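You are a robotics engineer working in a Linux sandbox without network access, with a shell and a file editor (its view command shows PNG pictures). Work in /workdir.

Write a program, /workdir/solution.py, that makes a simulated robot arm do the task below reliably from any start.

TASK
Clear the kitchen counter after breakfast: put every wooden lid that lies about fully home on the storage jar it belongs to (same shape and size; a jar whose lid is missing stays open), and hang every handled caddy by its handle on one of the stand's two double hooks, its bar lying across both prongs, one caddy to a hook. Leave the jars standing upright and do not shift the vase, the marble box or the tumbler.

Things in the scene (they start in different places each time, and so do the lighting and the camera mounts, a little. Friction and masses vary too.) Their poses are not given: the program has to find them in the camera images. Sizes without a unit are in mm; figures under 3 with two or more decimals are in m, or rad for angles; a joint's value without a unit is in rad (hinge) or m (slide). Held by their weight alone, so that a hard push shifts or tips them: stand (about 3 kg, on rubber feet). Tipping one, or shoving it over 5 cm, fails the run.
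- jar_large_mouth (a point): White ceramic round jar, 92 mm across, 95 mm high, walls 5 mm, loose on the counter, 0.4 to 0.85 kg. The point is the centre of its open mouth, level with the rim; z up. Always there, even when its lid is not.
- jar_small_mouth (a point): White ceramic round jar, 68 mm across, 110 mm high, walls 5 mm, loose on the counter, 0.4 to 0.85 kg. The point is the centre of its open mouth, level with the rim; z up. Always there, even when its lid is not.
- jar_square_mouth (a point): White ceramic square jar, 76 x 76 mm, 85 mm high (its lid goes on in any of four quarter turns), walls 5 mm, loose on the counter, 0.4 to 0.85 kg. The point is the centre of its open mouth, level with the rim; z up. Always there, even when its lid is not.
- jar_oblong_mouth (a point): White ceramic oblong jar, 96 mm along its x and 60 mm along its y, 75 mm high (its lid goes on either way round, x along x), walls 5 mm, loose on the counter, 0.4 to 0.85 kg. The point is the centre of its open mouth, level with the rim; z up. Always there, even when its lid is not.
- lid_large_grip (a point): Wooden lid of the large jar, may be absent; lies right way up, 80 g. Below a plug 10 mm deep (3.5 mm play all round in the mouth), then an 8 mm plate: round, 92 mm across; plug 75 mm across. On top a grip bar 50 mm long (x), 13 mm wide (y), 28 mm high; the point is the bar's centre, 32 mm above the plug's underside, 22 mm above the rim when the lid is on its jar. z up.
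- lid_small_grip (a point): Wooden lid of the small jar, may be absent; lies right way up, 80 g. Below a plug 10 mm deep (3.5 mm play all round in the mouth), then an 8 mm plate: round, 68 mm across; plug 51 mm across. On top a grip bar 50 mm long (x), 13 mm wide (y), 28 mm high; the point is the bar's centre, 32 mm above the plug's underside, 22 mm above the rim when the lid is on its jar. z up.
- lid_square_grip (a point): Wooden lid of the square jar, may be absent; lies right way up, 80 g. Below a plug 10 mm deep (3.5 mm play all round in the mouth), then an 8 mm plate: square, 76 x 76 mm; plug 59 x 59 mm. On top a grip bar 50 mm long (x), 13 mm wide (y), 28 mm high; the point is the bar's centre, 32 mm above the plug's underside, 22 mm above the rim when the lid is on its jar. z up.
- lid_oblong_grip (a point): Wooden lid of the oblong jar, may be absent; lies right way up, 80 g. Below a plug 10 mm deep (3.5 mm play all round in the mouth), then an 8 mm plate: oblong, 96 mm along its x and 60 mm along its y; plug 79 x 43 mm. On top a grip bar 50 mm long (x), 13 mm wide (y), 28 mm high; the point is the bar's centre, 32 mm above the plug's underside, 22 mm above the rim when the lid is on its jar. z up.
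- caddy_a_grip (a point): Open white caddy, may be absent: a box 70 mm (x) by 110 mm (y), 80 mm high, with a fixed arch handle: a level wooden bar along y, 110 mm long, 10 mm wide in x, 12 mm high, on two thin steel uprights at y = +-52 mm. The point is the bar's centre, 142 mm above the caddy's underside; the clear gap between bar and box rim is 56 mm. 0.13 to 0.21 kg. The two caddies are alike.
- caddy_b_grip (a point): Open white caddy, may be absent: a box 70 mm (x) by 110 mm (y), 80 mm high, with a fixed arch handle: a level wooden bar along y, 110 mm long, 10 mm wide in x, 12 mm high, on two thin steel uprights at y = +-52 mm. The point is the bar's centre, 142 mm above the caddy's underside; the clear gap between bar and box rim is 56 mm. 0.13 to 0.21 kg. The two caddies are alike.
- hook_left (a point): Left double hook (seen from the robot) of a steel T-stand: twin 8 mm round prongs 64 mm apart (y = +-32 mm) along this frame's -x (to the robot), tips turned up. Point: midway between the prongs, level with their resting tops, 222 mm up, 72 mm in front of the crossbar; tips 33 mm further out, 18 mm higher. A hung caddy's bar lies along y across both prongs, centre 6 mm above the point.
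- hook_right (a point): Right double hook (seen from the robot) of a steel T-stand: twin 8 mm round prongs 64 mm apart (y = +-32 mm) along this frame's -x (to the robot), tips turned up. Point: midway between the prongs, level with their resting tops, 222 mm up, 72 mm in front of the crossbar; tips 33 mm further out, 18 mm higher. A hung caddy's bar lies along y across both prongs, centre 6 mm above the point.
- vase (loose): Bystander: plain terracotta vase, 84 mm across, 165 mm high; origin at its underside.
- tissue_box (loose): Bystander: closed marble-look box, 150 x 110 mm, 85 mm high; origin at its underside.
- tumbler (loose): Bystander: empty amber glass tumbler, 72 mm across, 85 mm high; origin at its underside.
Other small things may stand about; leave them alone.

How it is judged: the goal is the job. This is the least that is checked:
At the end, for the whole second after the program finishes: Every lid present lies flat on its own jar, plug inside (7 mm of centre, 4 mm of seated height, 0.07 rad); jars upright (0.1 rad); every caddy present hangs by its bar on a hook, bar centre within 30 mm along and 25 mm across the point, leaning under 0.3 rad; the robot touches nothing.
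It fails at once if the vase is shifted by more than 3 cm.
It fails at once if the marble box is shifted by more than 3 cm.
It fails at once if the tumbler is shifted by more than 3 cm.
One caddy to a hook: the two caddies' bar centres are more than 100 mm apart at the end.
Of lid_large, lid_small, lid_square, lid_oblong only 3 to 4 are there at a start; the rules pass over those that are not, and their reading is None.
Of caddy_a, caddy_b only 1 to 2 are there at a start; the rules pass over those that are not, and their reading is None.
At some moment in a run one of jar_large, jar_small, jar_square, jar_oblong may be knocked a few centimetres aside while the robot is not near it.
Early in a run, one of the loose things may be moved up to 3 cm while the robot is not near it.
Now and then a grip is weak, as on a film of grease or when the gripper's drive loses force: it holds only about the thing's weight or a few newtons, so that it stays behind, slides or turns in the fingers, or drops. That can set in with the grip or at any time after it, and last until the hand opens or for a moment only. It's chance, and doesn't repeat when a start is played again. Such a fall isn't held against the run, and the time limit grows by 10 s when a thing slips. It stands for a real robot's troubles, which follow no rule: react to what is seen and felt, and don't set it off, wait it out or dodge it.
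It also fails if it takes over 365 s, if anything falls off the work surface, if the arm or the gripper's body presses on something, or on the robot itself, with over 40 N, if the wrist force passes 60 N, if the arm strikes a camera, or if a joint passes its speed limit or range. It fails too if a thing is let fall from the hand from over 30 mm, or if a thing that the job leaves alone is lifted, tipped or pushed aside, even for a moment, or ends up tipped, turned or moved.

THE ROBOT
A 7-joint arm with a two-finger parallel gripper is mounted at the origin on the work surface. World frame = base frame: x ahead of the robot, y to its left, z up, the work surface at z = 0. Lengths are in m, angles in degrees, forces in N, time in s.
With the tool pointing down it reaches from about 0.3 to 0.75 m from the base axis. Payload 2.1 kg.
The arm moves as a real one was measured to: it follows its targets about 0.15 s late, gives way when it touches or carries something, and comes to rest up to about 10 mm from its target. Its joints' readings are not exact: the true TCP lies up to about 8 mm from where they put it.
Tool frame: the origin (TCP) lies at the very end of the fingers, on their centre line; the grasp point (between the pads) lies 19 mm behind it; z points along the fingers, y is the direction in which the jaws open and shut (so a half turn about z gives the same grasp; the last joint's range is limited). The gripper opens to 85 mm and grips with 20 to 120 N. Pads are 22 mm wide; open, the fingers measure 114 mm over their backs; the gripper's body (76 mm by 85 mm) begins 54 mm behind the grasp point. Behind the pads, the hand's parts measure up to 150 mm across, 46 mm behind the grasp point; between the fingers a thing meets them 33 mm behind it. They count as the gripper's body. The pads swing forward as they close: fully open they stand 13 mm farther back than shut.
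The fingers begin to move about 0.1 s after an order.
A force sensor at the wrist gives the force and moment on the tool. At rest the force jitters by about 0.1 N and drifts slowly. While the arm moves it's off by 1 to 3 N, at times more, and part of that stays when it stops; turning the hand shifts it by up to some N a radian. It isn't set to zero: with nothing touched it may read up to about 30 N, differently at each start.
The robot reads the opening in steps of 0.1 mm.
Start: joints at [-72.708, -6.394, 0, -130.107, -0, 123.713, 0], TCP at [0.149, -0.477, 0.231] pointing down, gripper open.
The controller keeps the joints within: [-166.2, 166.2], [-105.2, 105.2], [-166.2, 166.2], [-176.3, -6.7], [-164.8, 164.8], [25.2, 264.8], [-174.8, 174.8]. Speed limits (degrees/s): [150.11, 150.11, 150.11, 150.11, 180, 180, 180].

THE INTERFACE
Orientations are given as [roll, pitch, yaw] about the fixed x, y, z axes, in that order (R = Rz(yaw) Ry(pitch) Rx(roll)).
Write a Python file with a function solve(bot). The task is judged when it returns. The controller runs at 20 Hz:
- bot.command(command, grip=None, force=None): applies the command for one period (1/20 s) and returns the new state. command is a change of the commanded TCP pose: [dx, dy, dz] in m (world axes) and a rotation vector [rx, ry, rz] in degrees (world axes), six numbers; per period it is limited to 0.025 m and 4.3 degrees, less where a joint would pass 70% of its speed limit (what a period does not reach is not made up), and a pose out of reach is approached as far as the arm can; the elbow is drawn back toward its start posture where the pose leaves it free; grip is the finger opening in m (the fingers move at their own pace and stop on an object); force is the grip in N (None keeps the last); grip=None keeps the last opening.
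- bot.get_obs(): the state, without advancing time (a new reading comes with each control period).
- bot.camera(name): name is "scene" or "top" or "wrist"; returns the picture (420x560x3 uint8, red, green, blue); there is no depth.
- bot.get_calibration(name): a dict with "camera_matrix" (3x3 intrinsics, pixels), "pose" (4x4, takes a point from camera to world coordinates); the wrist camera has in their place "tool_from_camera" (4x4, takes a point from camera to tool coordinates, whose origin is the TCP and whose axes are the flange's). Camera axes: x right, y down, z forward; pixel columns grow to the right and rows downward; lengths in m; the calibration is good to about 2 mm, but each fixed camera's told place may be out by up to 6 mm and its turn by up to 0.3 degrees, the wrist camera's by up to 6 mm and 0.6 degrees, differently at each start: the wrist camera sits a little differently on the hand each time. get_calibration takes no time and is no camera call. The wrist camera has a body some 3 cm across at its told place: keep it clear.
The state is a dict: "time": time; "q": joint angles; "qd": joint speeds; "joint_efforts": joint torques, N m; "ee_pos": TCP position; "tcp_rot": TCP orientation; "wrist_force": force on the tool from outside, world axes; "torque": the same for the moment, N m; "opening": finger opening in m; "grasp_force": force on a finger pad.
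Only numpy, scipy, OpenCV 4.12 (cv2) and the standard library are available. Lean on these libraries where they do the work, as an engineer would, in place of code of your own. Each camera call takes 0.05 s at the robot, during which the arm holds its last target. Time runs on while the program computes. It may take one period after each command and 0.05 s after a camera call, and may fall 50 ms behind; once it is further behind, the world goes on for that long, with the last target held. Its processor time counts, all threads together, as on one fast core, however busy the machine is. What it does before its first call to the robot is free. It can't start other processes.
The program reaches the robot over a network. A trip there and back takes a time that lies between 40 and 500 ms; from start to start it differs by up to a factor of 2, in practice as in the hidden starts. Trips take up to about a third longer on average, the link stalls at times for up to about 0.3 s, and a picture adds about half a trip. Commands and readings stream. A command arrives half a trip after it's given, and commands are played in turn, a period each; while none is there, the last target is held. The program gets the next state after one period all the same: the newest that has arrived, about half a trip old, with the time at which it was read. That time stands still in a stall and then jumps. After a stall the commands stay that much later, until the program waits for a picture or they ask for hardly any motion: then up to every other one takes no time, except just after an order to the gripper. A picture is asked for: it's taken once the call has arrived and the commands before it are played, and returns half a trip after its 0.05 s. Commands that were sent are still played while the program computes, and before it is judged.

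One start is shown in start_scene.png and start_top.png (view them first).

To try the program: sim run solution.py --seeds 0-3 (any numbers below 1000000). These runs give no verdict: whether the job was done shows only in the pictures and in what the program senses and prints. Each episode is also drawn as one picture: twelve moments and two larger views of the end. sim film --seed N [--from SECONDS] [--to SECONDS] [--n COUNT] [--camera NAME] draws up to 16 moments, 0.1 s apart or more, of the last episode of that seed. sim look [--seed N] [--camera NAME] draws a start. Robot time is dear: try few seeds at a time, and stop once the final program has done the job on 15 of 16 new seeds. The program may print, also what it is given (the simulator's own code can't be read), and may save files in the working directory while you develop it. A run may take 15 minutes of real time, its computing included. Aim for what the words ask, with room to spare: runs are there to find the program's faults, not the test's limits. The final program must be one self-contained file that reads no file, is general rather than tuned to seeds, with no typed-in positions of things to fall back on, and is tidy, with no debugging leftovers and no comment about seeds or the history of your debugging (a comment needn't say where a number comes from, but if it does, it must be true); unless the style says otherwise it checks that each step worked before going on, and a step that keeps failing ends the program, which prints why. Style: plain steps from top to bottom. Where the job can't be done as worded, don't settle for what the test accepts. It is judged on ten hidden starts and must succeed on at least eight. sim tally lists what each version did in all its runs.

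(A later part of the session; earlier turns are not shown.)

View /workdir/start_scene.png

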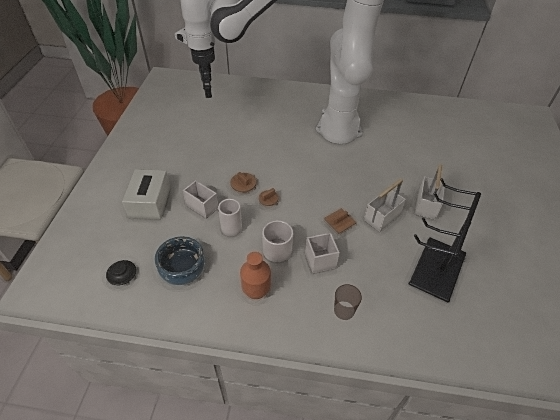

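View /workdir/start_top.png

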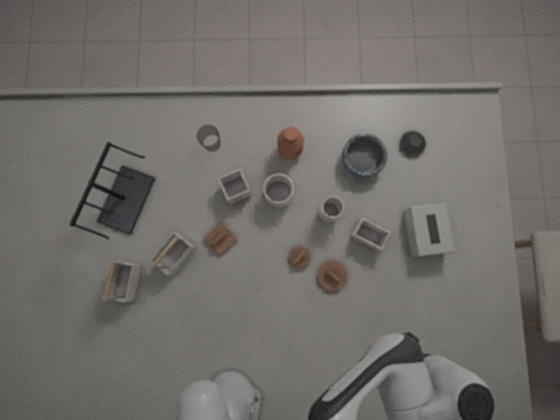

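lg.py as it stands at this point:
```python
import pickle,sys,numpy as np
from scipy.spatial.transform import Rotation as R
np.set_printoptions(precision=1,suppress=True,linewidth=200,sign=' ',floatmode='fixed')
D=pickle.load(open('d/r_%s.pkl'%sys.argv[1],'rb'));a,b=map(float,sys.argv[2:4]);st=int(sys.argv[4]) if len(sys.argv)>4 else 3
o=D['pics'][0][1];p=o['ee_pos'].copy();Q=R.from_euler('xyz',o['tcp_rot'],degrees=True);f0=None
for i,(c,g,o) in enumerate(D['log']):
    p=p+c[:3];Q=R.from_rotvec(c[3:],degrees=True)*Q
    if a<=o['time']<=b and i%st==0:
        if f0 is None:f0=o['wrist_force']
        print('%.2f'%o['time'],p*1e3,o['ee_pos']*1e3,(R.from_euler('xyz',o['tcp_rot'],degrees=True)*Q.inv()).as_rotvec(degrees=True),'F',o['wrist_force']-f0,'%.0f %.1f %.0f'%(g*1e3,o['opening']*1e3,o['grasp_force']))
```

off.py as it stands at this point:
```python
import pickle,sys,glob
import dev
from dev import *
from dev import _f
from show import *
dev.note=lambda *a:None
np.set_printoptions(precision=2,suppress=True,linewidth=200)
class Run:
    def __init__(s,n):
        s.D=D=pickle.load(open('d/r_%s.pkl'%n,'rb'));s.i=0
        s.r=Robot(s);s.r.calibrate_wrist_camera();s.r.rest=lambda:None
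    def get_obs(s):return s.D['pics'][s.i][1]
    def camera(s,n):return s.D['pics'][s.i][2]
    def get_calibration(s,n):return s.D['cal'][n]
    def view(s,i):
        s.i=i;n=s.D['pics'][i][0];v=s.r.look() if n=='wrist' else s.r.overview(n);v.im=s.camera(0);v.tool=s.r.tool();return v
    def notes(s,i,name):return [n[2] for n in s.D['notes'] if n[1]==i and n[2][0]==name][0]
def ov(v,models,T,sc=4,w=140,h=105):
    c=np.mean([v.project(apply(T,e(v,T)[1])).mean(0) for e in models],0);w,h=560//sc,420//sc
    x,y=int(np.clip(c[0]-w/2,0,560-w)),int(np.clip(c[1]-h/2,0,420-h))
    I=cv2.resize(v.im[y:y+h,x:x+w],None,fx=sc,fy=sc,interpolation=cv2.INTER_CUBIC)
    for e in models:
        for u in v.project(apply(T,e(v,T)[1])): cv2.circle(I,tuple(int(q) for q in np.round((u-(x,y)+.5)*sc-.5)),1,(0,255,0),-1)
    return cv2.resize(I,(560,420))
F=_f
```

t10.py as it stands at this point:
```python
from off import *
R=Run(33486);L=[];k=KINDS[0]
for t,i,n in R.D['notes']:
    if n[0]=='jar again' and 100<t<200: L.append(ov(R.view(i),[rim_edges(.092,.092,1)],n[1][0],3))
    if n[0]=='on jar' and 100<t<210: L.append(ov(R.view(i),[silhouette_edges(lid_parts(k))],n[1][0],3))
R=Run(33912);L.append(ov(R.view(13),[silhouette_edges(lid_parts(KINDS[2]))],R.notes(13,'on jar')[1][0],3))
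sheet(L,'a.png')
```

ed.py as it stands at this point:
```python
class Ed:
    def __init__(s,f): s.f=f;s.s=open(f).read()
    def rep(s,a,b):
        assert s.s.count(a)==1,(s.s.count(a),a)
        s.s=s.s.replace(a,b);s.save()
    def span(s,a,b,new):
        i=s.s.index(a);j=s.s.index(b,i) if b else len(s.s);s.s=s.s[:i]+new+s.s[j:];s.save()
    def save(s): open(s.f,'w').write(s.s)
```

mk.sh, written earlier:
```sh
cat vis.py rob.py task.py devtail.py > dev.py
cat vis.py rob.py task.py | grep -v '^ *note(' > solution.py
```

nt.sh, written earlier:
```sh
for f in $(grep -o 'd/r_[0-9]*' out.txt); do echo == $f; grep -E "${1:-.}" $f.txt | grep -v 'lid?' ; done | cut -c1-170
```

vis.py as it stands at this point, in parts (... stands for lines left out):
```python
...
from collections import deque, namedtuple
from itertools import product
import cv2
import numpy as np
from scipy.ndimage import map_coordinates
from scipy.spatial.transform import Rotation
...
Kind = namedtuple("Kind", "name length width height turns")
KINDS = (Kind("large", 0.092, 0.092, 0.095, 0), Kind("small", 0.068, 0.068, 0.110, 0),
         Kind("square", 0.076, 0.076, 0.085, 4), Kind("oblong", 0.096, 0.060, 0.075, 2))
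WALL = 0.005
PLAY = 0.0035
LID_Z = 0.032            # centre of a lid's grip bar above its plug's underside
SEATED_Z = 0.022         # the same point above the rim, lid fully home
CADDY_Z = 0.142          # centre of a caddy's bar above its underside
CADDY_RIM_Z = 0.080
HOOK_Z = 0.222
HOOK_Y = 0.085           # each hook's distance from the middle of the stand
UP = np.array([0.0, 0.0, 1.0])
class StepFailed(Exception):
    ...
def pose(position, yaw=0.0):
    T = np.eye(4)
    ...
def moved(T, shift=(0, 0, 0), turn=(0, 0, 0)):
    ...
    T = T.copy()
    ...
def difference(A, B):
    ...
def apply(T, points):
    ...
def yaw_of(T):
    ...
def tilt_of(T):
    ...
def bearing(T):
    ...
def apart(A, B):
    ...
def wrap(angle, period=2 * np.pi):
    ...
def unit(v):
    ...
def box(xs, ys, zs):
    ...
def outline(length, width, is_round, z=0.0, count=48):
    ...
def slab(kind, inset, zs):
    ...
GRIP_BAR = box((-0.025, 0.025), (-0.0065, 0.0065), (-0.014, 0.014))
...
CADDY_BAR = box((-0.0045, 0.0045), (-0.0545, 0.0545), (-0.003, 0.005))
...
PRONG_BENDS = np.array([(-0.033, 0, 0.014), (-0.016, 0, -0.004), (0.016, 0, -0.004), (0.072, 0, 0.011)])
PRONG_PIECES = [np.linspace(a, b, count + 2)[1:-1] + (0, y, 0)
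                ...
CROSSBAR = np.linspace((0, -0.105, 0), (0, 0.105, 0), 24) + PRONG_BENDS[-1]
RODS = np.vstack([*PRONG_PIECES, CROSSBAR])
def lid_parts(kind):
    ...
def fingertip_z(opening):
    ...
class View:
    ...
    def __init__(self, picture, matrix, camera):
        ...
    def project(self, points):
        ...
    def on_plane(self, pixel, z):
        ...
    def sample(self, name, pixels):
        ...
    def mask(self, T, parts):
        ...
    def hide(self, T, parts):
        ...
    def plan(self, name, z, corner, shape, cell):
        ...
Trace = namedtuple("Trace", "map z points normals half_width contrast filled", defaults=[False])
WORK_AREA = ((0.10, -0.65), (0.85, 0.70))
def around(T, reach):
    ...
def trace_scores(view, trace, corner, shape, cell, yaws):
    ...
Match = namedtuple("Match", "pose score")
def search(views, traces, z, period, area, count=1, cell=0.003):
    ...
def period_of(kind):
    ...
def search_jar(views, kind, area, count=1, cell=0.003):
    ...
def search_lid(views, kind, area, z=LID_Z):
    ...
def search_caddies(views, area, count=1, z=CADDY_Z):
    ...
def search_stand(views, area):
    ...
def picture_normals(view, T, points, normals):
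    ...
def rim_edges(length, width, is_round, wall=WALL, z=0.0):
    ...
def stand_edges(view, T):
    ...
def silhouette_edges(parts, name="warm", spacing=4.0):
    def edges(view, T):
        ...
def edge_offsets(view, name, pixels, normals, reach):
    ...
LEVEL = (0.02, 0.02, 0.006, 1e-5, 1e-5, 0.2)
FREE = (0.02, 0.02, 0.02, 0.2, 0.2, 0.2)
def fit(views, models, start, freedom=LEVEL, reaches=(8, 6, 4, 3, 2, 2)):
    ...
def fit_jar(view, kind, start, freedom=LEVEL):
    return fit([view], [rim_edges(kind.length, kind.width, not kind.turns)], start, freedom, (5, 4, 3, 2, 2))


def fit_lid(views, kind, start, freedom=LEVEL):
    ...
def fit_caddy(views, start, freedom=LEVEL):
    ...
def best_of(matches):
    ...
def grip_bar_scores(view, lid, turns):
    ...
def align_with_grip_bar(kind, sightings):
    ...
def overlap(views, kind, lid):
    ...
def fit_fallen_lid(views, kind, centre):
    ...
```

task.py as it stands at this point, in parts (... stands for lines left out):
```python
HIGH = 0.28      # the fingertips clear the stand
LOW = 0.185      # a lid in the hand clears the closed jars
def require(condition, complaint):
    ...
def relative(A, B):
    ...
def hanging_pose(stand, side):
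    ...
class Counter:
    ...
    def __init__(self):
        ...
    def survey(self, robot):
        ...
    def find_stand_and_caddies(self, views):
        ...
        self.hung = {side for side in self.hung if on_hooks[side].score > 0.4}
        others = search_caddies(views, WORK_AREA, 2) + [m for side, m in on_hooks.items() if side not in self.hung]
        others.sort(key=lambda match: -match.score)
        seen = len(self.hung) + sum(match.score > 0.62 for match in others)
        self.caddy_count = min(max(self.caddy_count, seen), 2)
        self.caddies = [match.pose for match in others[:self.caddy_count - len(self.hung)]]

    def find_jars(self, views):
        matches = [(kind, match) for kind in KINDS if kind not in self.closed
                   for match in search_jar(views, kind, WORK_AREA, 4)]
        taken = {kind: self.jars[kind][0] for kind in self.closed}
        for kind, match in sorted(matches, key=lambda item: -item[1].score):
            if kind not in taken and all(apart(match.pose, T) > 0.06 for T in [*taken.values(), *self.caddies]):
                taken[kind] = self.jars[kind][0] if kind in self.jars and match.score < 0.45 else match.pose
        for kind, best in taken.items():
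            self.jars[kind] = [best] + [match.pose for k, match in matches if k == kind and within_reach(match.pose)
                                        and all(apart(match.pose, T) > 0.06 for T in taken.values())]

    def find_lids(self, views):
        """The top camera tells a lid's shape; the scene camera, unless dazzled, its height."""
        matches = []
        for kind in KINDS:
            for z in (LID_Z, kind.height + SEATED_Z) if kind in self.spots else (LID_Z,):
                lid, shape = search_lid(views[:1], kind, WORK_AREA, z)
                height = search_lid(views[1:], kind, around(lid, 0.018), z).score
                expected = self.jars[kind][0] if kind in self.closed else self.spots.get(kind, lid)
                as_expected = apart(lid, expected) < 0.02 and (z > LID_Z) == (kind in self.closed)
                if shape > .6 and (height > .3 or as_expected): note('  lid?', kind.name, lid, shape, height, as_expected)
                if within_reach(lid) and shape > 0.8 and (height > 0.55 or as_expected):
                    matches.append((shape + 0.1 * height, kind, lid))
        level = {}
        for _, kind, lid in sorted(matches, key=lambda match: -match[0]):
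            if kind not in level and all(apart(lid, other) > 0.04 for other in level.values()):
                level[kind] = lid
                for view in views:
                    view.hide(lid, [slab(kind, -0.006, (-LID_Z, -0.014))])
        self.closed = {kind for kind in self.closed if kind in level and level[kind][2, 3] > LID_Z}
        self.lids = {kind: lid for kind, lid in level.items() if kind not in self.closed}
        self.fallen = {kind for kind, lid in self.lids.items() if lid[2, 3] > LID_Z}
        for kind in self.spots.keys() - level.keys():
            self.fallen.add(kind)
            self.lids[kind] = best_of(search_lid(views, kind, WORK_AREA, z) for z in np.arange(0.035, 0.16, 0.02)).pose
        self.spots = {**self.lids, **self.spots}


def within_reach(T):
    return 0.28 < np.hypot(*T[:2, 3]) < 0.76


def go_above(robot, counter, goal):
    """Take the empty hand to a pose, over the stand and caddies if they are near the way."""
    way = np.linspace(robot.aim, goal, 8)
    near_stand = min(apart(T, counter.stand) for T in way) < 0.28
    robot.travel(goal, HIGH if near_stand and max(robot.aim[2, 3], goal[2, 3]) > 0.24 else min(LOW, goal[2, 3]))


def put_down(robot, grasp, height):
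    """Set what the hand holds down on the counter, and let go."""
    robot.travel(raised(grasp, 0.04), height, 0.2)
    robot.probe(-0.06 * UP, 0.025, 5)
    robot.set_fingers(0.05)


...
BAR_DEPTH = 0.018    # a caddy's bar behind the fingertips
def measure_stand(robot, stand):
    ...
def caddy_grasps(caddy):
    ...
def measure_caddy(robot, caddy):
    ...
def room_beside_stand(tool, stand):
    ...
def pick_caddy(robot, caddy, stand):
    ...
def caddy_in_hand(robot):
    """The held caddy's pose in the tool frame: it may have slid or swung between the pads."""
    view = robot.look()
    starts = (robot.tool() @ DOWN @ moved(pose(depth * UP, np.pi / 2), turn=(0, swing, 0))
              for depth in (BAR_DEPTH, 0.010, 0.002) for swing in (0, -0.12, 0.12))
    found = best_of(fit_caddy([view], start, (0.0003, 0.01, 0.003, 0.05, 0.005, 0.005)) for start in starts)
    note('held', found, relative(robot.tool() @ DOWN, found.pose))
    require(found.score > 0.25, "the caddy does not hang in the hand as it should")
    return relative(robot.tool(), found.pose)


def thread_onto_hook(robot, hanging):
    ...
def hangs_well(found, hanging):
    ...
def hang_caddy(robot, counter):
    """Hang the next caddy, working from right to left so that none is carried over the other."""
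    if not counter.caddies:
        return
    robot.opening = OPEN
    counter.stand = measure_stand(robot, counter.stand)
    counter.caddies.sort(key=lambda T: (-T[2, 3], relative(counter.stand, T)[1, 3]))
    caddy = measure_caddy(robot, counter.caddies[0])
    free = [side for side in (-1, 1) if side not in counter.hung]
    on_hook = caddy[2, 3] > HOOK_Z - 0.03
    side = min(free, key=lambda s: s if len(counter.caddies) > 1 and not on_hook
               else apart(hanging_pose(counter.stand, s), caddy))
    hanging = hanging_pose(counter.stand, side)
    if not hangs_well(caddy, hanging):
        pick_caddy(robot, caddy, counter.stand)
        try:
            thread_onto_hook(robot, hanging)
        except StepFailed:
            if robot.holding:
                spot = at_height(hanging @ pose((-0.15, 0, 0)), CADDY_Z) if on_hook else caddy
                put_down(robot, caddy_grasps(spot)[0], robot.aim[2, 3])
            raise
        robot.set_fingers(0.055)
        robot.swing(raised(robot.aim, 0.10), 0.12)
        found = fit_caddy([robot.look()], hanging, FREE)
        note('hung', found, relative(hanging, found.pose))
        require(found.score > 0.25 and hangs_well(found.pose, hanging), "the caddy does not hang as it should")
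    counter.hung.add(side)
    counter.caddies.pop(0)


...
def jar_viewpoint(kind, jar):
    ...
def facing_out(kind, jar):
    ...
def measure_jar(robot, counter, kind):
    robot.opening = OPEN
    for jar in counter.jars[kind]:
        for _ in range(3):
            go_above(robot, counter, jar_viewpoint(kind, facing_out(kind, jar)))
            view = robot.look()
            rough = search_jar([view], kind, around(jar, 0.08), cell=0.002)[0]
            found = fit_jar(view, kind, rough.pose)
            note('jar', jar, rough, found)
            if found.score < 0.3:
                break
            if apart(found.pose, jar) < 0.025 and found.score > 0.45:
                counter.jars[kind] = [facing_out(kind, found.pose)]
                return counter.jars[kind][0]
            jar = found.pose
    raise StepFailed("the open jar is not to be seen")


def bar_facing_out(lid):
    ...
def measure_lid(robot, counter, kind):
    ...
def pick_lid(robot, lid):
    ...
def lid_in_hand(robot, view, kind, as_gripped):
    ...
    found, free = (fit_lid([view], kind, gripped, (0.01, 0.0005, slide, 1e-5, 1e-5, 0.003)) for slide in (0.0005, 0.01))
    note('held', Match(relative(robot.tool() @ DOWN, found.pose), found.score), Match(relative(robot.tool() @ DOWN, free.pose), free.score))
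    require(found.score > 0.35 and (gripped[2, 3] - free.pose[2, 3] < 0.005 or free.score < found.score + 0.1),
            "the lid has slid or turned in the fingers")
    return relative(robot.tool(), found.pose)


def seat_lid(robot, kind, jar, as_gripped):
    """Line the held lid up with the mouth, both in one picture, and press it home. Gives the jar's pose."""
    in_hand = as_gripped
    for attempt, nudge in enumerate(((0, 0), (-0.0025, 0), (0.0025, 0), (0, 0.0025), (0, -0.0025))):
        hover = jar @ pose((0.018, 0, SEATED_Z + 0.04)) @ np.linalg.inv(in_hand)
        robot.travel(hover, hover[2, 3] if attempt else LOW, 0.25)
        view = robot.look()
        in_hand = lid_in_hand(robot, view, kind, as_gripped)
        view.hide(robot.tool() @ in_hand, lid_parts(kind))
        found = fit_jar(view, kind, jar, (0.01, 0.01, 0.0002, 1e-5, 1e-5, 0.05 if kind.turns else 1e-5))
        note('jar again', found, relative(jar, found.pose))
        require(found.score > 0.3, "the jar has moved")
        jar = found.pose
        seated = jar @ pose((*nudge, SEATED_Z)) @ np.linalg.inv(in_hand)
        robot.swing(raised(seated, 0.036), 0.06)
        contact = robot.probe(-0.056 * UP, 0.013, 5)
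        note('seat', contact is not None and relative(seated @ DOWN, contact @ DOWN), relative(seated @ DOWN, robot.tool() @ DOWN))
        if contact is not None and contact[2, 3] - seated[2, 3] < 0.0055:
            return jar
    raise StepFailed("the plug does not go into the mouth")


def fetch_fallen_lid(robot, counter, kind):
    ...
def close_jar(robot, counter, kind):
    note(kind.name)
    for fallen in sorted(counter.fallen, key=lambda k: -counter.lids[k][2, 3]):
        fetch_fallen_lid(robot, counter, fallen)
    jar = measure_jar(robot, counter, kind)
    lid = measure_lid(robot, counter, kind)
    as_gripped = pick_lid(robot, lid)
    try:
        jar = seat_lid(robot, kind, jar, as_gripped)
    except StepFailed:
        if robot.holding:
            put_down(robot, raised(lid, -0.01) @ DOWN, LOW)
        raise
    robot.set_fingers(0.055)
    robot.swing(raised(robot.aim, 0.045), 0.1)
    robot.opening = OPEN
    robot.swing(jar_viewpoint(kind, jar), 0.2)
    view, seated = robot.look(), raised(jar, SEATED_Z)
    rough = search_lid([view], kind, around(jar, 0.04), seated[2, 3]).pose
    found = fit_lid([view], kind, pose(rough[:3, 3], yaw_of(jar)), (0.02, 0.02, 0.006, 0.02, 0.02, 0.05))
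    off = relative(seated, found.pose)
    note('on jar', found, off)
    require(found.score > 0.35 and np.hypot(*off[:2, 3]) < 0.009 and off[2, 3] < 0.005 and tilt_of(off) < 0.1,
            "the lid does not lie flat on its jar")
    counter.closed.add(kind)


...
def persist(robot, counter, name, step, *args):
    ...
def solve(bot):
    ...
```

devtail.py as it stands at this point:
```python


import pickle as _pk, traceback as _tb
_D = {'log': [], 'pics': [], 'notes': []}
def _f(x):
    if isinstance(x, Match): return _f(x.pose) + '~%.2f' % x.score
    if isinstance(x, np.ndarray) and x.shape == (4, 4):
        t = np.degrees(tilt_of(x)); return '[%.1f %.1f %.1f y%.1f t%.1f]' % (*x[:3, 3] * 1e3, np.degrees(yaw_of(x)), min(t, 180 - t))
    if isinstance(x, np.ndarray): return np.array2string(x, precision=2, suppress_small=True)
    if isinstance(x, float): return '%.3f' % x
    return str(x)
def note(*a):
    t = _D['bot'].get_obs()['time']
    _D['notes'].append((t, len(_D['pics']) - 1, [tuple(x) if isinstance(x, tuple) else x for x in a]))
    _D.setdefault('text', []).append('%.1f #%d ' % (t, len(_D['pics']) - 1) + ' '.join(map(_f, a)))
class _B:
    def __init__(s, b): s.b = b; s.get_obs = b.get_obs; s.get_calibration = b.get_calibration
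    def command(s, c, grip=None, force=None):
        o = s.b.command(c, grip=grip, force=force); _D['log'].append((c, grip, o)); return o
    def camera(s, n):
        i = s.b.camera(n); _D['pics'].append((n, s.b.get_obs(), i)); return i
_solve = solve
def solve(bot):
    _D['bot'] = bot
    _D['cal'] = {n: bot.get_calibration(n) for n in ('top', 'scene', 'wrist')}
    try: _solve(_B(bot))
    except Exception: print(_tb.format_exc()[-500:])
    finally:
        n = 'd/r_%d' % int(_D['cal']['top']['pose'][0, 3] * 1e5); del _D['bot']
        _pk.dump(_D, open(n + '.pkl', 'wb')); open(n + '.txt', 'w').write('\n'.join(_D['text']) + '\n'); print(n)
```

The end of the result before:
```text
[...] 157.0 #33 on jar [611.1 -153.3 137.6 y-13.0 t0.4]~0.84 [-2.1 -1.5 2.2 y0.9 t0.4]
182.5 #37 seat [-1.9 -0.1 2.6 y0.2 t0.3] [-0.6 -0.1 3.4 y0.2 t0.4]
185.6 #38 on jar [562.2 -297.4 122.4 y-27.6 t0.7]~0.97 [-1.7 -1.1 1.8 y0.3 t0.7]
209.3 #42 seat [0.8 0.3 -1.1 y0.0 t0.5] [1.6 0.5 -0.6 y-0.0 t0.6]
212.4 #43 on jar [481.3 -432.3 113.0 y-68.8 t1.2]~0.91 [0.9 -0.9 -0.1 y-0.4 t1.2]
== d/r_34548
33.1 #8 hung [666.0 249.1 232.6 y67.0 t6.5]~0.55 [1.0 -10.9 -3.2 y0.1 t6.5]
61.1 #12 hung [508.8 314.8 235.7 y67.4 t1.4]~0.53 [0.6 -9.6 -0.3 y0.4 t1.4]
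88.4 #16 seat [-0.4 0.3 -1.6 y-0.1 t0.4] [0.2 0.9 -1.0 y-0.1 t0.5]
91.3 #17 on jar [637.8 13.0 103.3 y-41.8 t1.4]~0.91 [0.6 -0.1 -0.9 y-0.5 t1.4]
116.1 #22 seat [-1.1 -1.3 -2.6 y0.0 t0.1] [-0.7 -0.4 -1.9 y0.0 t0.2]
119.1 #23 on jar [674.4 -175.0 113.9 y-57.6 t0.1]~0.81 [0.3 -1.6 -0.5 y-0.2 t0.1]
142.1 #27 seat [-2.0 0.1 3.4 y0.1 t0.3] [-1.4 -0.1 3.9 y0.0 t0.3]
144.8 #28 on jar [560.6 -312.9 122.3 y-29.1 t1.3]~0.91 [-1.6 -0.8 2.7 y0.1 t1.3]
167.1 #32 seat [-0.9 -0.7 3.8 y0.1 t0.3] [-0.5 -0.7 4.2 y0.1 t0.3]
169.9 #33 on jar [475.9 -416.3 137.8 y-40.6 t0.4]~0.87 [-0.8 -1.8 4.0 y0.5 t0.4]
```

```bash
cd /workdir; grep -E 'jar|held|plate' d/r_36922.txt | head -16 | cut -c1-170; grep -E 'held|touch|hung|caddy|pads| jar |plate' d/r_34548.txt | cut -c1-170; python3 lg.py 35765 139.5 145.4 4; cat > t10.py <<'E'
from off import *
L=[]
cm=[silhouette_edges([CADDY_BAR]),rim_edges(.07,.11,0,.003,-.062)]
R=Run(34548)
for i,nm in((7,'held'),(8,'hung'),(11,'held'),(12,'hung')):L.append(ov(R.view(i),cm,R.notes(i,nm)[1][0],2))
L.append(ov(R.view(29),[rim_edges(.068,.068,1)],R.notes(29,'jar')[3][0],3))
L.append(ov(R.view(33),[silhouette_edges(lid_parts(KINDS[1]))],R.notes(33,'on jar')[1][0],3))
L.append(cv2.resize(R.D['pics'][-1][2][130:340,120:400],None,fx=2,fy=2,interpolation=cv2.INTER_CUBIC))
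R=Run(36922)
L.append(ov(R.view(9),[rim_edges(.096,.06,0)],R.notes(9,'jar')[3][0],2))
L.append(ov(R.view(12),[rim_edges(.096,.06,0)],R.notes(12,'jar again')[1][0],1))
sheet(L,'a.png')
E
python3 t10.py
```

View /workdir/a.png

```text
22.3 #7 held [462.1 234.9 265.4 y63.5 t2.5]~0.76 [0.1 0.2 16.1 y90.0 t3.5]
38.5 #9 jar [634.0 10.0 75.0 y0.0 t0.0] [642.0 6.0 75.0 y0.0 t0.0]~0.98 [639.5 6.0 81.8 y1.5 t0.0]~0.84
50.7 #11 plate [-0.2 -0.7 -17.9 y-0.6 t0.2] [1.2 5.4 -14.2 y-0.7 t0.8] 12.054
55.8 #12 held [-2.2 0.1 11.6 y-0.0 t0.0]~0.93 [-2.2 0.1 11.6 y-0.1 t0.0]~0.91
55.8 #12 jar again [641.2 6.8 81.8 y1.1 t0.0]~0.10 [1.8 0.8 0.0 y-0.4 t0.0]
64.4 #12 FAIL closing the oblong jar: the jar has moved [458.1 -83.3 24.0 y-87.7 t0.5]
75.4 #17 jar [604.0 37.0 75.0 y5.0 t0.0] [612.0 33.0 75.0 y0.0 t0.0]~0.95 [610.3 32.9 81.4 y1.6 t0.0]~0.87
88.2 #19 plate [-1.1 0.4 -19.6 y-0.1 t0.3] [0.8 6.1 -15.7 y-0.2 t1.0] 11.889
89.0 #19 FAIL closing the oblong jar: it slipped out of the fingers [470.8 -84.8 61.0 y-88.2 t2.0]
99.8 #24 jar [604.0 37.0 75.0 y5.0 t0.0] [614.0 33.0 75.0 y0.0 t0.0]~0.94 [610.4 33.0 81.5 y1.5 t0.0]~0.82
112.1 #26 plate [-0.7 -0.1 -18.9 y-0.5 t0.2] [-0.2 4.1 -16.1 y-0.4 t0.6] 13.020
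117.2 #27 held [-0.7 0.2 12.3 y0.2 t0.0]~0.90 [-0.7 0.2 12.2 y0.1 t0.0]~0.91
117.2 #27 jar again [610.2 34.4 81.5 y1.3 t0.0]~0.62 [-0.2 1.4 -0.0 y-0.2 t0.0]
126.8 #28 on jar [610.4 33.1 103.0 y0.6 t1.4]~0.81 [0.1 -1.3 -0.5 y-0.7 t1.4]
128.8 #29 jar [610.0 -149.0 110.0 y0.0 t0.0] [616.0 -153.0 110.0 y0.0 t0.0]~0.94 [614.2 -152.5 113.4 y-0.0 t0.0]~0.66
143.2 #31 plate [0.0 -0.1 -20.1 y-0.1 t0.2] [5.7 -5.7 -15.5 y-0.1 t1.0] 11.133
0.2 #0 pads [-0.1 4.6 -1.5 y-0.1 t0.0]~0.83
12.4 #6 caddy [418.0 172.0 142.0 y45.0 t0.0] [425.0 170.0 142.0 y45.0 t0.0]~0.96 [426.1 166.8 146.2 y43.5 t0.0]~0.59 [425.6 167.6 145.6 y43.4 t1.0]~0.64
22.2 #7 held [611.2 154.8 265.2 y65.3 t1.9]~0.55 [-5.5 0.0 16.8 y90.1 t0.3]
30.2 #7 touch True True [2.4 2.2 0.1 y-0.1 t0.3]
33.1 #8 hung [666.0 249.1 232.6 y67.0 t6.5]~0.55 [1.0 -10.9 -3.2 y0.1 t6.5]
40.2 #10 caddy [340.0 316.0 142.0 y55.0 t0.0] [353.0 314.0 142.0 y55.0 t0.0]~0.97 [352.5 314.0 144.0 y54.0 t0.0]~0.63 [352.7 313.7 143.7 y54.1 t0.4]~0.64
49.9 #11 held [451.6 225.7 272.8 y66.1 t4.0]~0.64 [-7.6 -0.0 25.9 y90.3 t2.1]
58.2 #11 touch True True [0.8 2.3 4.4 y-0.2 t0.3]
61.1 #12 hung [508.8 314.8 235.7 y67.4 t1.4]~0.53 [0.6 -9.6 -0.3 y0.4 t1.4]
64.3 #13 jar [631.0 16.0 75.0 y140.0 t0.0] [639.0 10.0 75.0 y140.0 t0.0]~0.85 [637.1 12.9 82.3 y139.1 t0.0]~0.75
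76.6 #15 plate [-0.1 0.5 -17.1 y-0.0 t0.1] [0.8 -5.3 -13.4 y0.0 t0.8] 12.121
82.4 #16 held [1.6 0.0 11.8 y-0.0 t0.0]~0.98 [1.5 0.0 11.8 y-0.1 t0.0]~0.98
82.4 #16 jar again [637.4 13.5 82.3 y-41.4 t0.0]~0.40 [-0.2 0.7 0.0 y-0.5 t0.0]
91.3 #17 on jar [637.8 13.0 103.3 y-41.8 t1.4]~0.91 [0.6 -0.1 -0.9 y-0.5 t1.4]
92.9 #18 jar [607.0 -137.0 85.0 y35.0 t0.0] [679.0 -177.0 85.0 y35.0 t0.0]~0.65 [676.6 -175.4 91.5 y32.8 t0.0]~0.78
94.6 #19 jar [676.6 -175.4 91.5 y32.8 t0.0] [678.6 -177.4 85.0 y35.0 t0.0]~0.82 [676.1 -174.5 92.4 y32.8 t0.0]~0.78
106.3 #21 plate [-0.1 -0.4 -20.3 y0.0 t0.2] [2.4 3.7 -16.9 y0.0 t0.7] 12.329
110.3 #22 held [-4.0 0.1 12.5 y-0.0 t0.0]~0.64 [-4.1 0.1 12.6 y-0.0 t0.0]~0.63
110.3 #22 jar again [675.6 -173.9 92.5 y-57.4 t0.0]~0.57 [-0.8 -0.1 0.0 y-0.2 t0.0]
119.1 #23 on jar [674.4 -175.0 113.9 y-57.6 t0.1]~0.81 [0.3 -1.6 -0.5 y-0.2 t0.1]
121.2 #24 jar [559.0 -308.0 95.0 y0.0 t0.0] [565.0 -316.0 95.0 y0.0 t0.0]~0.64 [563.1 -314.2 97.6 y-0.0 t0.0]~0.50
132.6 #26 plate [0.4 -0.0 -19.7 y-0.1 t0.1] [6.7 0.7 -15.9 y-0.0 t0.7] 11.954
136.4 #27 held [-4.5 0.1 12.1 y-0.0 t0.0]~0.80 [-4.5 0.1 12.2 y-0.0 t0.0]~0.75
136.4 #27 jar again [562.4 -312.9 97.6 y-29.2 t0.0]~0.42 [-1.2 0.8 -0.0 y0.0 t0.0]
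144.8 #28 on jar [560.6 -312.9 122.3 y-29.1 t1.3]~0.91 [-1.6 -0.8 2.7 y0.1 t1.3]
146.6 #29 jar [475.0 -410.0 110.0 y0.0 t0.0] [479.0 -418.0 110.0 y0.0 t0.0]~0.84 [478.0 -416.4 111.8 y0.0 t0.0]~0.51
157.5 #31 plate [-0.5 -0.5 -22.2 y-0.0 t0.1] [3.7 2.8 -18.9 y0.0 t0.7] 12.504
161.1 #32 held [-2.7 0.2 12.5 y-0.0 t0.0]~0.69 [-2.7 0.2 12.7 y-0.0 t0.0]~0.69
161.1 #32 jar again [477.7 -415.4 111.8 y-41.1 t0.0]~0.60 [-0.9 0.6 0.0 y0.0 t0.0]
169.9 #33 on jar [475.9 -416.3 137.8 y-40.6 t0.4]~0.87 [-0.8 -1.8 4.0 y0.5 t0.4]
139.82 [ 546.6 -414.2  164.2] [ 547.5 -415.3  163.8] [ 0.2  0.7 -0.3] F [ 0.0  0.0  0.0] 0 12.0 59
140.01 [ 542.0 -410.2  162.6] [ 547.6 -415.1  163.8] [ 0.2  0.7 -0.3] F [ 0.0  0.2  0.0] 0 12.0 59
140.21 [ 542.0 -410.2  162.6] [ 545.9 -413.0  160.7] [ 0.5  0.9 -0.3] F [ 0.3  0.1 -0.0] 0 12.0 59
140.41 [ 542.0 -410.2  162.6] [ 543.4 -410.3  156.9] [ 0.8  1.1 -0.3] F [ 0.0  0.2 -0.2] 0 12.0 59
140.64 [ 542.0 -410.2  162.6] [ 543.3 -409.8  158.7] [ 0.8  1.0 -0.3] F [ 0.1 -0.2  0.1] 0 12.0 59
140.84 [ 542.0 -410.2  161.3] [ 543.3 -409.4  158.5] [ 0.9  0.9 -0.3] F [ 0.2  0.0  0.0] 0 12.0 59
141.03 [ 542.0 -410.2  158.7] [ 543.4 -409.2  158.3] [ 1.0  0.9 -0.3] F [ 0.1 -0.1 -0.0] 0 12.0 59
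141.22 [ 541.6 -409.9  156.1] [ 543.0 -408.9  157.1] [ 1.0  0.9 -0.2] F [ 0.1 -0.2 -0.1] 0 12.0 59
141.44 [ 540.0 -408.8  153.6] [ 542.4 -408.4  154.7] [ 1.0  1.0 -0.2] F [ 0.2 -0.1 -0.1] 0 12.0 59
141.63 [ 538.5 -407.8  151.0] [ 541.7 -407.9  152.2] [ 1.0  1.1 -0.2] F [ 0.1 -0.2 -0.1] 0 12.0 59
141.82 [ 537.2 -406.9  148.4] [ 540.7 -407.5  148.7] [ 1.0  1.1 -0.3] F [ 0.2 -0.2  0.1] 0 12.0 59
142.00 [ 536.2 -406.2  145.8] [ 539.9 -407.1  145.9] [ 1.0  1.1 -0.3] F [ 0.2 -0.3 -0.0] 0 12.0 59
142.23 [ 535.4 -405.6  143.3] [ 538.7 -406.2  143.1] [ 1.1  1.1 -0.4] F [ 0.1 -0.1 -0.1] 0 12.0 59
142.43 [ 535.0 -405.2  140.7] [ 537.6 -405.4  140.7] [ 1.1  1.0 -0.4] F [-0.1 -0.1 -0.2] 0 12.0 59
142.62 [ 534.8 -405.1  138.1] [ 536.9 -404.7  138.1] [ 1.1  1.0 -0.4] F [ 0.2 -0.1 -0.0] 0 12.0 59
142.82 [ 534.7 -405.1  135.5] [ 536.3 -404.3  135.9] [ 1.0  0.9 -0.4] F [ 0.1  0.1 -0.1] 0 12.0 59
143.03 [ 534.8 -405.2  133.0] [ 535.7 -403.7  133.7] [ 1.0  0.9 -0.4] F [ 0.1  0.2 -0.4] 0 12.0 59
143.22 [ 535.1 -405.4  130.4] [ 535.1 -403.2  131.8] [ 1.0  0.9 -0.4] F [-0.0  0.1  0.0] 0 12.0 59
143.43 [ 535.5 -405.8  127.8] [ 534.5 -402.8  130.1] [ 1.0  0.8 -0.4] F [ 0.0 -0.0  0.1] 0 12.0 59
143.63 [ 536.1 -406.3  125.2] [ 534.1 -402.5  128.6] [ 1.0  0.8 -0.4] F [ 0.3 -0.1 -0.1] 0 12.0 59
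143.82 [ 536.7 -406.8  122.7] [ 534.1 -402.4  127.6] [ 0.9  0.7 -0.4] F [ 0.6 -0.2 -0.1] 0 12.0 59
144.03 [ 537.3 -407.3  120.1] [ 534.1 -402.4  126.8] [ 0.8  0.6 -0.3] F [ 0.3  0.1  1.9] 0 12.0 60
144.24 [ 537.9 -407.9  117.5] [ 534.1 -402.4  126.7] [ 0.8  0.5 -0.3] F [-0.1  0.4  3.8] 0 12.0 60
144.44 [ 538.6 -408.5  114.9] [ 534.1 -402.4  126.6] [ 0.7  0.5 -0.2] F [-0.4  0.9  6.1] 0 12.0 60
144.60 [ 538.7 -408.6  114.9] [ 534.1 -402.4  126.5] [ 0.7  0.4 -0.2] F [-0.7  1.2  7.9] 0 12.0 61
144.82 [ 538.7 -408.6  114.9] [ 534.1 -402.6  126.4] [ 0.6  0.4 -0.2] F [-0.9  1.4  9.4] 0 12.0 61
145.03 [ 538.7 -408.6  125.9] [ 534.1 -402.6  126.4] [ 0.6  0.4 -0.2] F [-0.9  1.4  9.4] 0 12.0 61
145.24 [ 538.7 -408.6  125.9] [ 534.5 -402.9  126.8] [ 0.6  0.4 -0.1] F [ 0.2  0.0  1.1] 0 12.0 60
```

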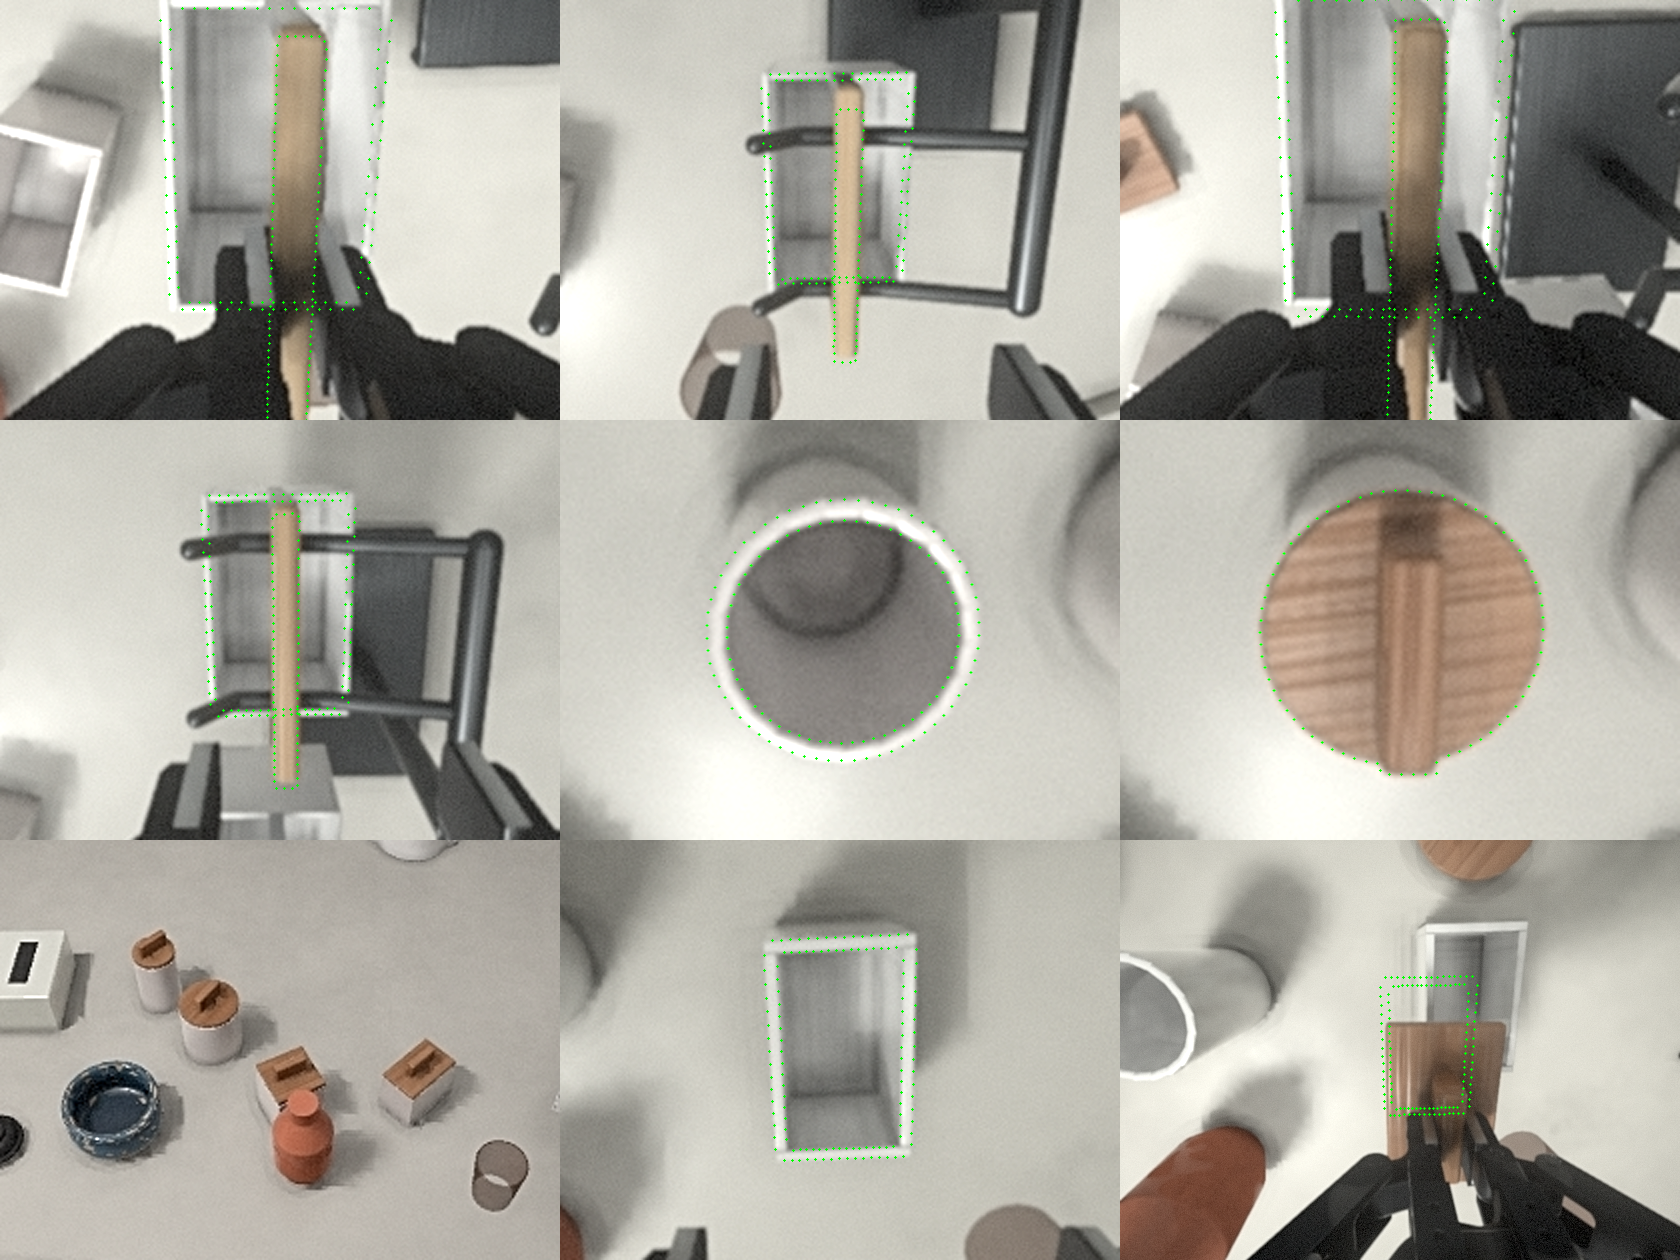

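```bash
cd /workdir; python3 - <<'E'
from ed import Ed
v=Ed('vis.py')
v.rep("    return fit([view], [rim_edges(kind.length, kind.width, not kind.turns)], start, freedom, (5, 4, 3, 2, 2))",
"""    less = 0 if kind.turns else 0.0008       # round rims show a little under their full size
    rim = rim_edges(kind.length - less, kind.width - less, not kind.turns)
    return fit([view], [rim], start, freedom, (5, 4, 3, 2, 2))""")
t=Ed('task.py')
t.span("def go_above","def put_down",'''def go_above(robot, goal):
    """Take the empty hand to a viewpoint, coming down only once it is there."""
    robot.travel(goal, np.clip(robot.aim[2, 3], LOW, HIGH))


''')
t.s=t.s.replace("go_above(robot, counter, ","go_above(robot, ");t.save()
t.span("    def find_jars","    def find_lids",'''    def find_jars(self, views):
        """A rim in shadow shows faintly; then the runners-up are kept for the wrist camera to try."""
        matches = sorted(((kind, match) for kind in KINDS if kind not in self.closed
                          for match in search_jar(views, kind, WORK_AREA, 4)
                          if within_reach(match.pose) and apart(match.pose, self.stand) > 0.18),
                         key=lambda item: -item[1].score)
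        best = {kind: Match(self.jars[kind][0], 1.0) for kind in self.closed}

        def vacant(T):
            return all(apart(T, other) > 0.06 for other in [m.pose for m in best.values()] + self.caddies)

        for kind, match in matches:
            if kind not in best and vacant(match.pose):
                best[kind] = match
        for kind, (jar, score) in best.items():
            others = [match.pose for k, match in matches if k == kind and vacant(match.pose)]
            self.jars[kind] = [jar] if score > 0.45 else self.jars.get(kind, [])[:1] + [jar] + others
        require(len(self.jars) == len(KINDS), "not all the jars are to be seen")

''')
t.span("    starts = (robot.tool()","    note('held', found, rel",'''    def held(depth, swing):
        start = robot.tool() @ DOWN @ moved(pose(depth * UP, np.pi / 2), turn=(0, swing, 0))
        found = fit_caddy([view], start, (0.0003, 0.001, 0.002, 0.03 if swing else 0.003, 0.005, 0.005))
        return Match(found.pose, found.score - (0.1 if swing else 0))

    found = best_of(held(depth, swing) for depth in (BAR_DEPTH, 0.010, 0.002) for swing in (0, -0.12, 0.12))
''')
t.rep('''between the pads."""
    view = robot.look()
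''','''between the pads."""
    view = robot.look()

''')
t.rep("fit_caddy([robot.look()], hanging, FREE)","fit_caddy([robot.look()], hanging, (0.02, 0.02, 0.006, 0.01, 0.1, 0.1))")
t.span("        hover = jar @","        contact = robot.probe(-0.056",'''        hover = raised(jar, SEATED_Z + 0.055) @ np.linalg.inv(in_hand)
        robot.travel(hover, hover[2, 3] if apart(robot.aim, hover) < 0.01 else LOW, 0.25)
        view = robot.look()
        in_hand = lid_in_hand(robot, view, kind, as_gripped)
        view.hide(robot.tool() @ in_hand, lid_parts(kind))
        before, jar = jar, jar_below(view, kind, jar)
        if apart(jar, before) > 0.008:
            continue
        seated = jar @ pose((*nudge, SEATED_Z)) @ np.linalg.inv(in_hand)
        robot.swing(raised(seated, 0.04), 0.05)
''')
t.rep("robot.probe(-0.056 * UP, 0.013, 5)","robot.probe(-0.06 * UP, 0.013, 5)\n        note('aim', seated)")
t.rep("for attempt, nudge in enumerate(((0, 0), (-0.0025, 0), (0.0025, 0), (0, 0.0025), (0, -0.0025))):","for nudge in ((0, 0), (0, 0), (0, 0.0025), (-0.0025, 0), (0.0025, 0), (0, -0.0025)):")
t.rep("seated[2, 3] < 0.0055","seated[2, 3] < 0.0045")
t.rep("def seat_lid",'''def jar_below(view, kind, jar):
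    """The jar's pose from the part of its rim that shows past the held lid. It may have been knocked."""
    freedom = (0.01, 0.01, 0.0002, 1e-5, 1e-5, 0.05)
    found = fit_jar(view, kind, jar, freedom)
    rough = search_jar([view], kind, around(jar, 0.08), cell=0.002)[0]
    elsewhere = fit_jar(view, kind, at_height(rough.pose, jar[2, 3]), freedom)
    note('jar again', found, relative(jar, found.pose), rough.score, elsewhere)
    if rough.score > 0.35 and elsewhere.score > max(found.score + 0.15, 0.45):
        found = elsewhere
    require(found.score > 0.25, "the jar has moved")
    turn = wrap(yaw_of(found.pose) - yaw_of(jar), period_of(kind)) if kind.turns else 0
    return pose(found.pose[:3, 3], yaw_of(jar) + turn)


def seat_lid''')
t.rep("kind, around(jar, 0.08), cell=0.002)[0]\n            found","kind, around(jar, 0.10), cell=0.002)[0]\n            found")
t.rep("    robot.swing(raised(robot.aim, 0.045), 0.1)\n    robot.opening = OPEN\n","    robot.swing(raised(robot.aim, 0.045), 0.1)\n")
d=Ed('devtail.py')
d.rep("        o = s.b.command(","""        if grip == 0 and s.g != 0: s.n += 1; s.k = 0
        s.g = grip; s.k += 1
        if grip == 0 and s.n in _DROPS and 0 <= s.k - _DROPS[s.n] * 20 < 8:
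            grip = 0.022
            if s.k - _DROPS[s.n] * 20 < 1: note('INJECT', s.get_obs()['ee_pos'] * 1e3)
        o = s.b.command(""")
d.rep("class _B:\n","_DROPS = {}\nclass _B:\n    g = 1; n = k = 0\n")
E
cat > inj.sh <<'E'
sh mk.sh; sed "s/^_DROPS = {}/_DROPS = $2/" dev.py > devinj.py; sim run devinj.py --seeds $1 > out.txt; cat out.txt
E
sh inj.sh 16 '{1: 2.6, 3: 2.8, 6: 4.6}'; sh nt.sh 'INJ|FAIL|survey|fallen|on jar|hung|caddy|grasp|seat'
```

```text
seed 16: ran (76.65 s, 4.5 s of it while the program computed)
  peaks (forces smoothed over 0.04 s; joint_speed as a share of its limit): {'wrist_N': 3.22, 'joint_speed': 0.38}
  printed:
    21 s, hanging a caddy: it slipped out of the fingers
    37 s, hanging a caddy: no upright caddy where one was expected
    53 s, hanging a caddy: no upright caddy where one was expected
    69 s, hanging a caddy: no upright caddy where one was expected
    Giving up: hanging a caddy: no upright caddy where one was expected
    d/r_34897
seed 16 drawn, picture: /workdir/pics/film_33_16.png
1 run
== d/r_34897
2.3 #4 survey set() [343.0 307.0 142.0 y75.0 t0.0] large [463.0 -95.0 32.0 y0.0 t0.0] oblong [343.0 -323.0 32.0 y110.0 t0.0] square [454.0 37.0 32.0 y30.0 t0.0] []
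11.4 #6 caddy [343.0 307.0 142.0 y75.0 t0.0] [350.0 305.0 142.0 y75.0 t0.0]~0.97 [348.3 306.1 145.4 y76.1 t0.0]~0.62 [348.5 305.7 147.3 y76.1 t0.5]~0.57
11.4 #6 grasp [348.3 306.1 127.4 y-13.9 t0.0] 0.064
19.2 #6 INJECT [382.81 285.   247.88]
20.5 #7 FAIL hanging a caddy: it slipped out of the fingers [448.0 228.8 248.4 y-29.5 t2.3]
26.7 #11 survey set() [511.0 307.0 142.0 y75.0 t0.0] oblong [343.0 -323.0 32.0 y110.0 t0.0] large [466.0 -95.0 32.0 y0.0 t0.0] square [454.0 37.0 32.0 y30.0 t0.0] []
35.5 #13 caddy [511.0 307.0 142.0 y75.0 t0.0] [512.0 344.0 142.0 y80.0 t0.0]~0.73 [517.4 341.4 133.7 y76.4 t0.0]~0.25 [532.7 325.7 191.4 y78.5 t27.8]~0.18
37.1 #14 caddy [517.4 341.4 133.7 y76.4 t0.0] [506.4 351.4 142.0 y75.0 t0.0]~0.72 [511.1 348.1 149.4 y74.1 t0.0]~0.18 [514.0 346.3 156.8 y72.9 t4.3]~0.21
37.1 #14 FAIL hanging a caddy: no upright caddy where one was expected [519.5 339.1 277.5 y-13.2 t1.7]
43.4 #18 survey set() [511.0 304.0 142.0 y75.0 t0.0] oblong [343.0 -323.0 32.0 y110.0 t0.0] large [466.0 -95.0 32.0 y0.0 t0.0] square [454.0 37.0 32.0 y30.0 t0.0] []
52.6 #20 caddy [511.0 304.0 142.0 y75.0 t0.0] [494.0 344.0 142.0 y80.0 t0.0]~0.72 [496.5 336.2 175.5 y75.6 t0.0]~0.17 [489.6 341.2 163.6 y75.8 t9.6]~0.18
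52.6 #20 FAIL hanging a caddy: no upright caddy where one was expected [518.2 302.7 275.8 y-14.4 t1.6]
58.6 #24 survey set() [511.0 304.0 142.0 y75.0 t0.0] large [466.0 -95.0 32.0 y0.0 t0.0] square [454.0 37.0 32.0 y30.0 t0.0] oblong [343.0 -323.0 32.0 y110.0 t0.0] []
67.3 #26 caddy [511.0 304.0 142.0 y75.0 t0.0] [512.0 341.0 142.0 y75.0 t0.0]~0.72 [514.1 339.8 140.9 y76.0 t0.0]~0.29 [535.5 321.3 188.0 y76.0 t28.7]~0.22
69.0 #27 caddy [514.1 339.8 140.9 y76.0 t0.0] [509.1 349.8 142.0 y75.0 t0.0]~0.73 [508.5 347.8 153.7 y75.5 t0.0]~0.22 [511.6 345.5 163.6 y76.1 t4.7]~0.22
69.0 #27 FAIL hanging a caddy: no upright caddy where one was expected [515.9 337.1 277.6 y-13.6 t1.6]
75.2 #31 survey set() [508.0 304.0 142.0 y75.0 t0.0] oblong [343.0 -323.0 32.0 y110.0 t0.0] large [466.0 -95.0 32.0 y0.0 t0.0] square [454.0 37.0 32.0 y30.0 t0.0] []
```

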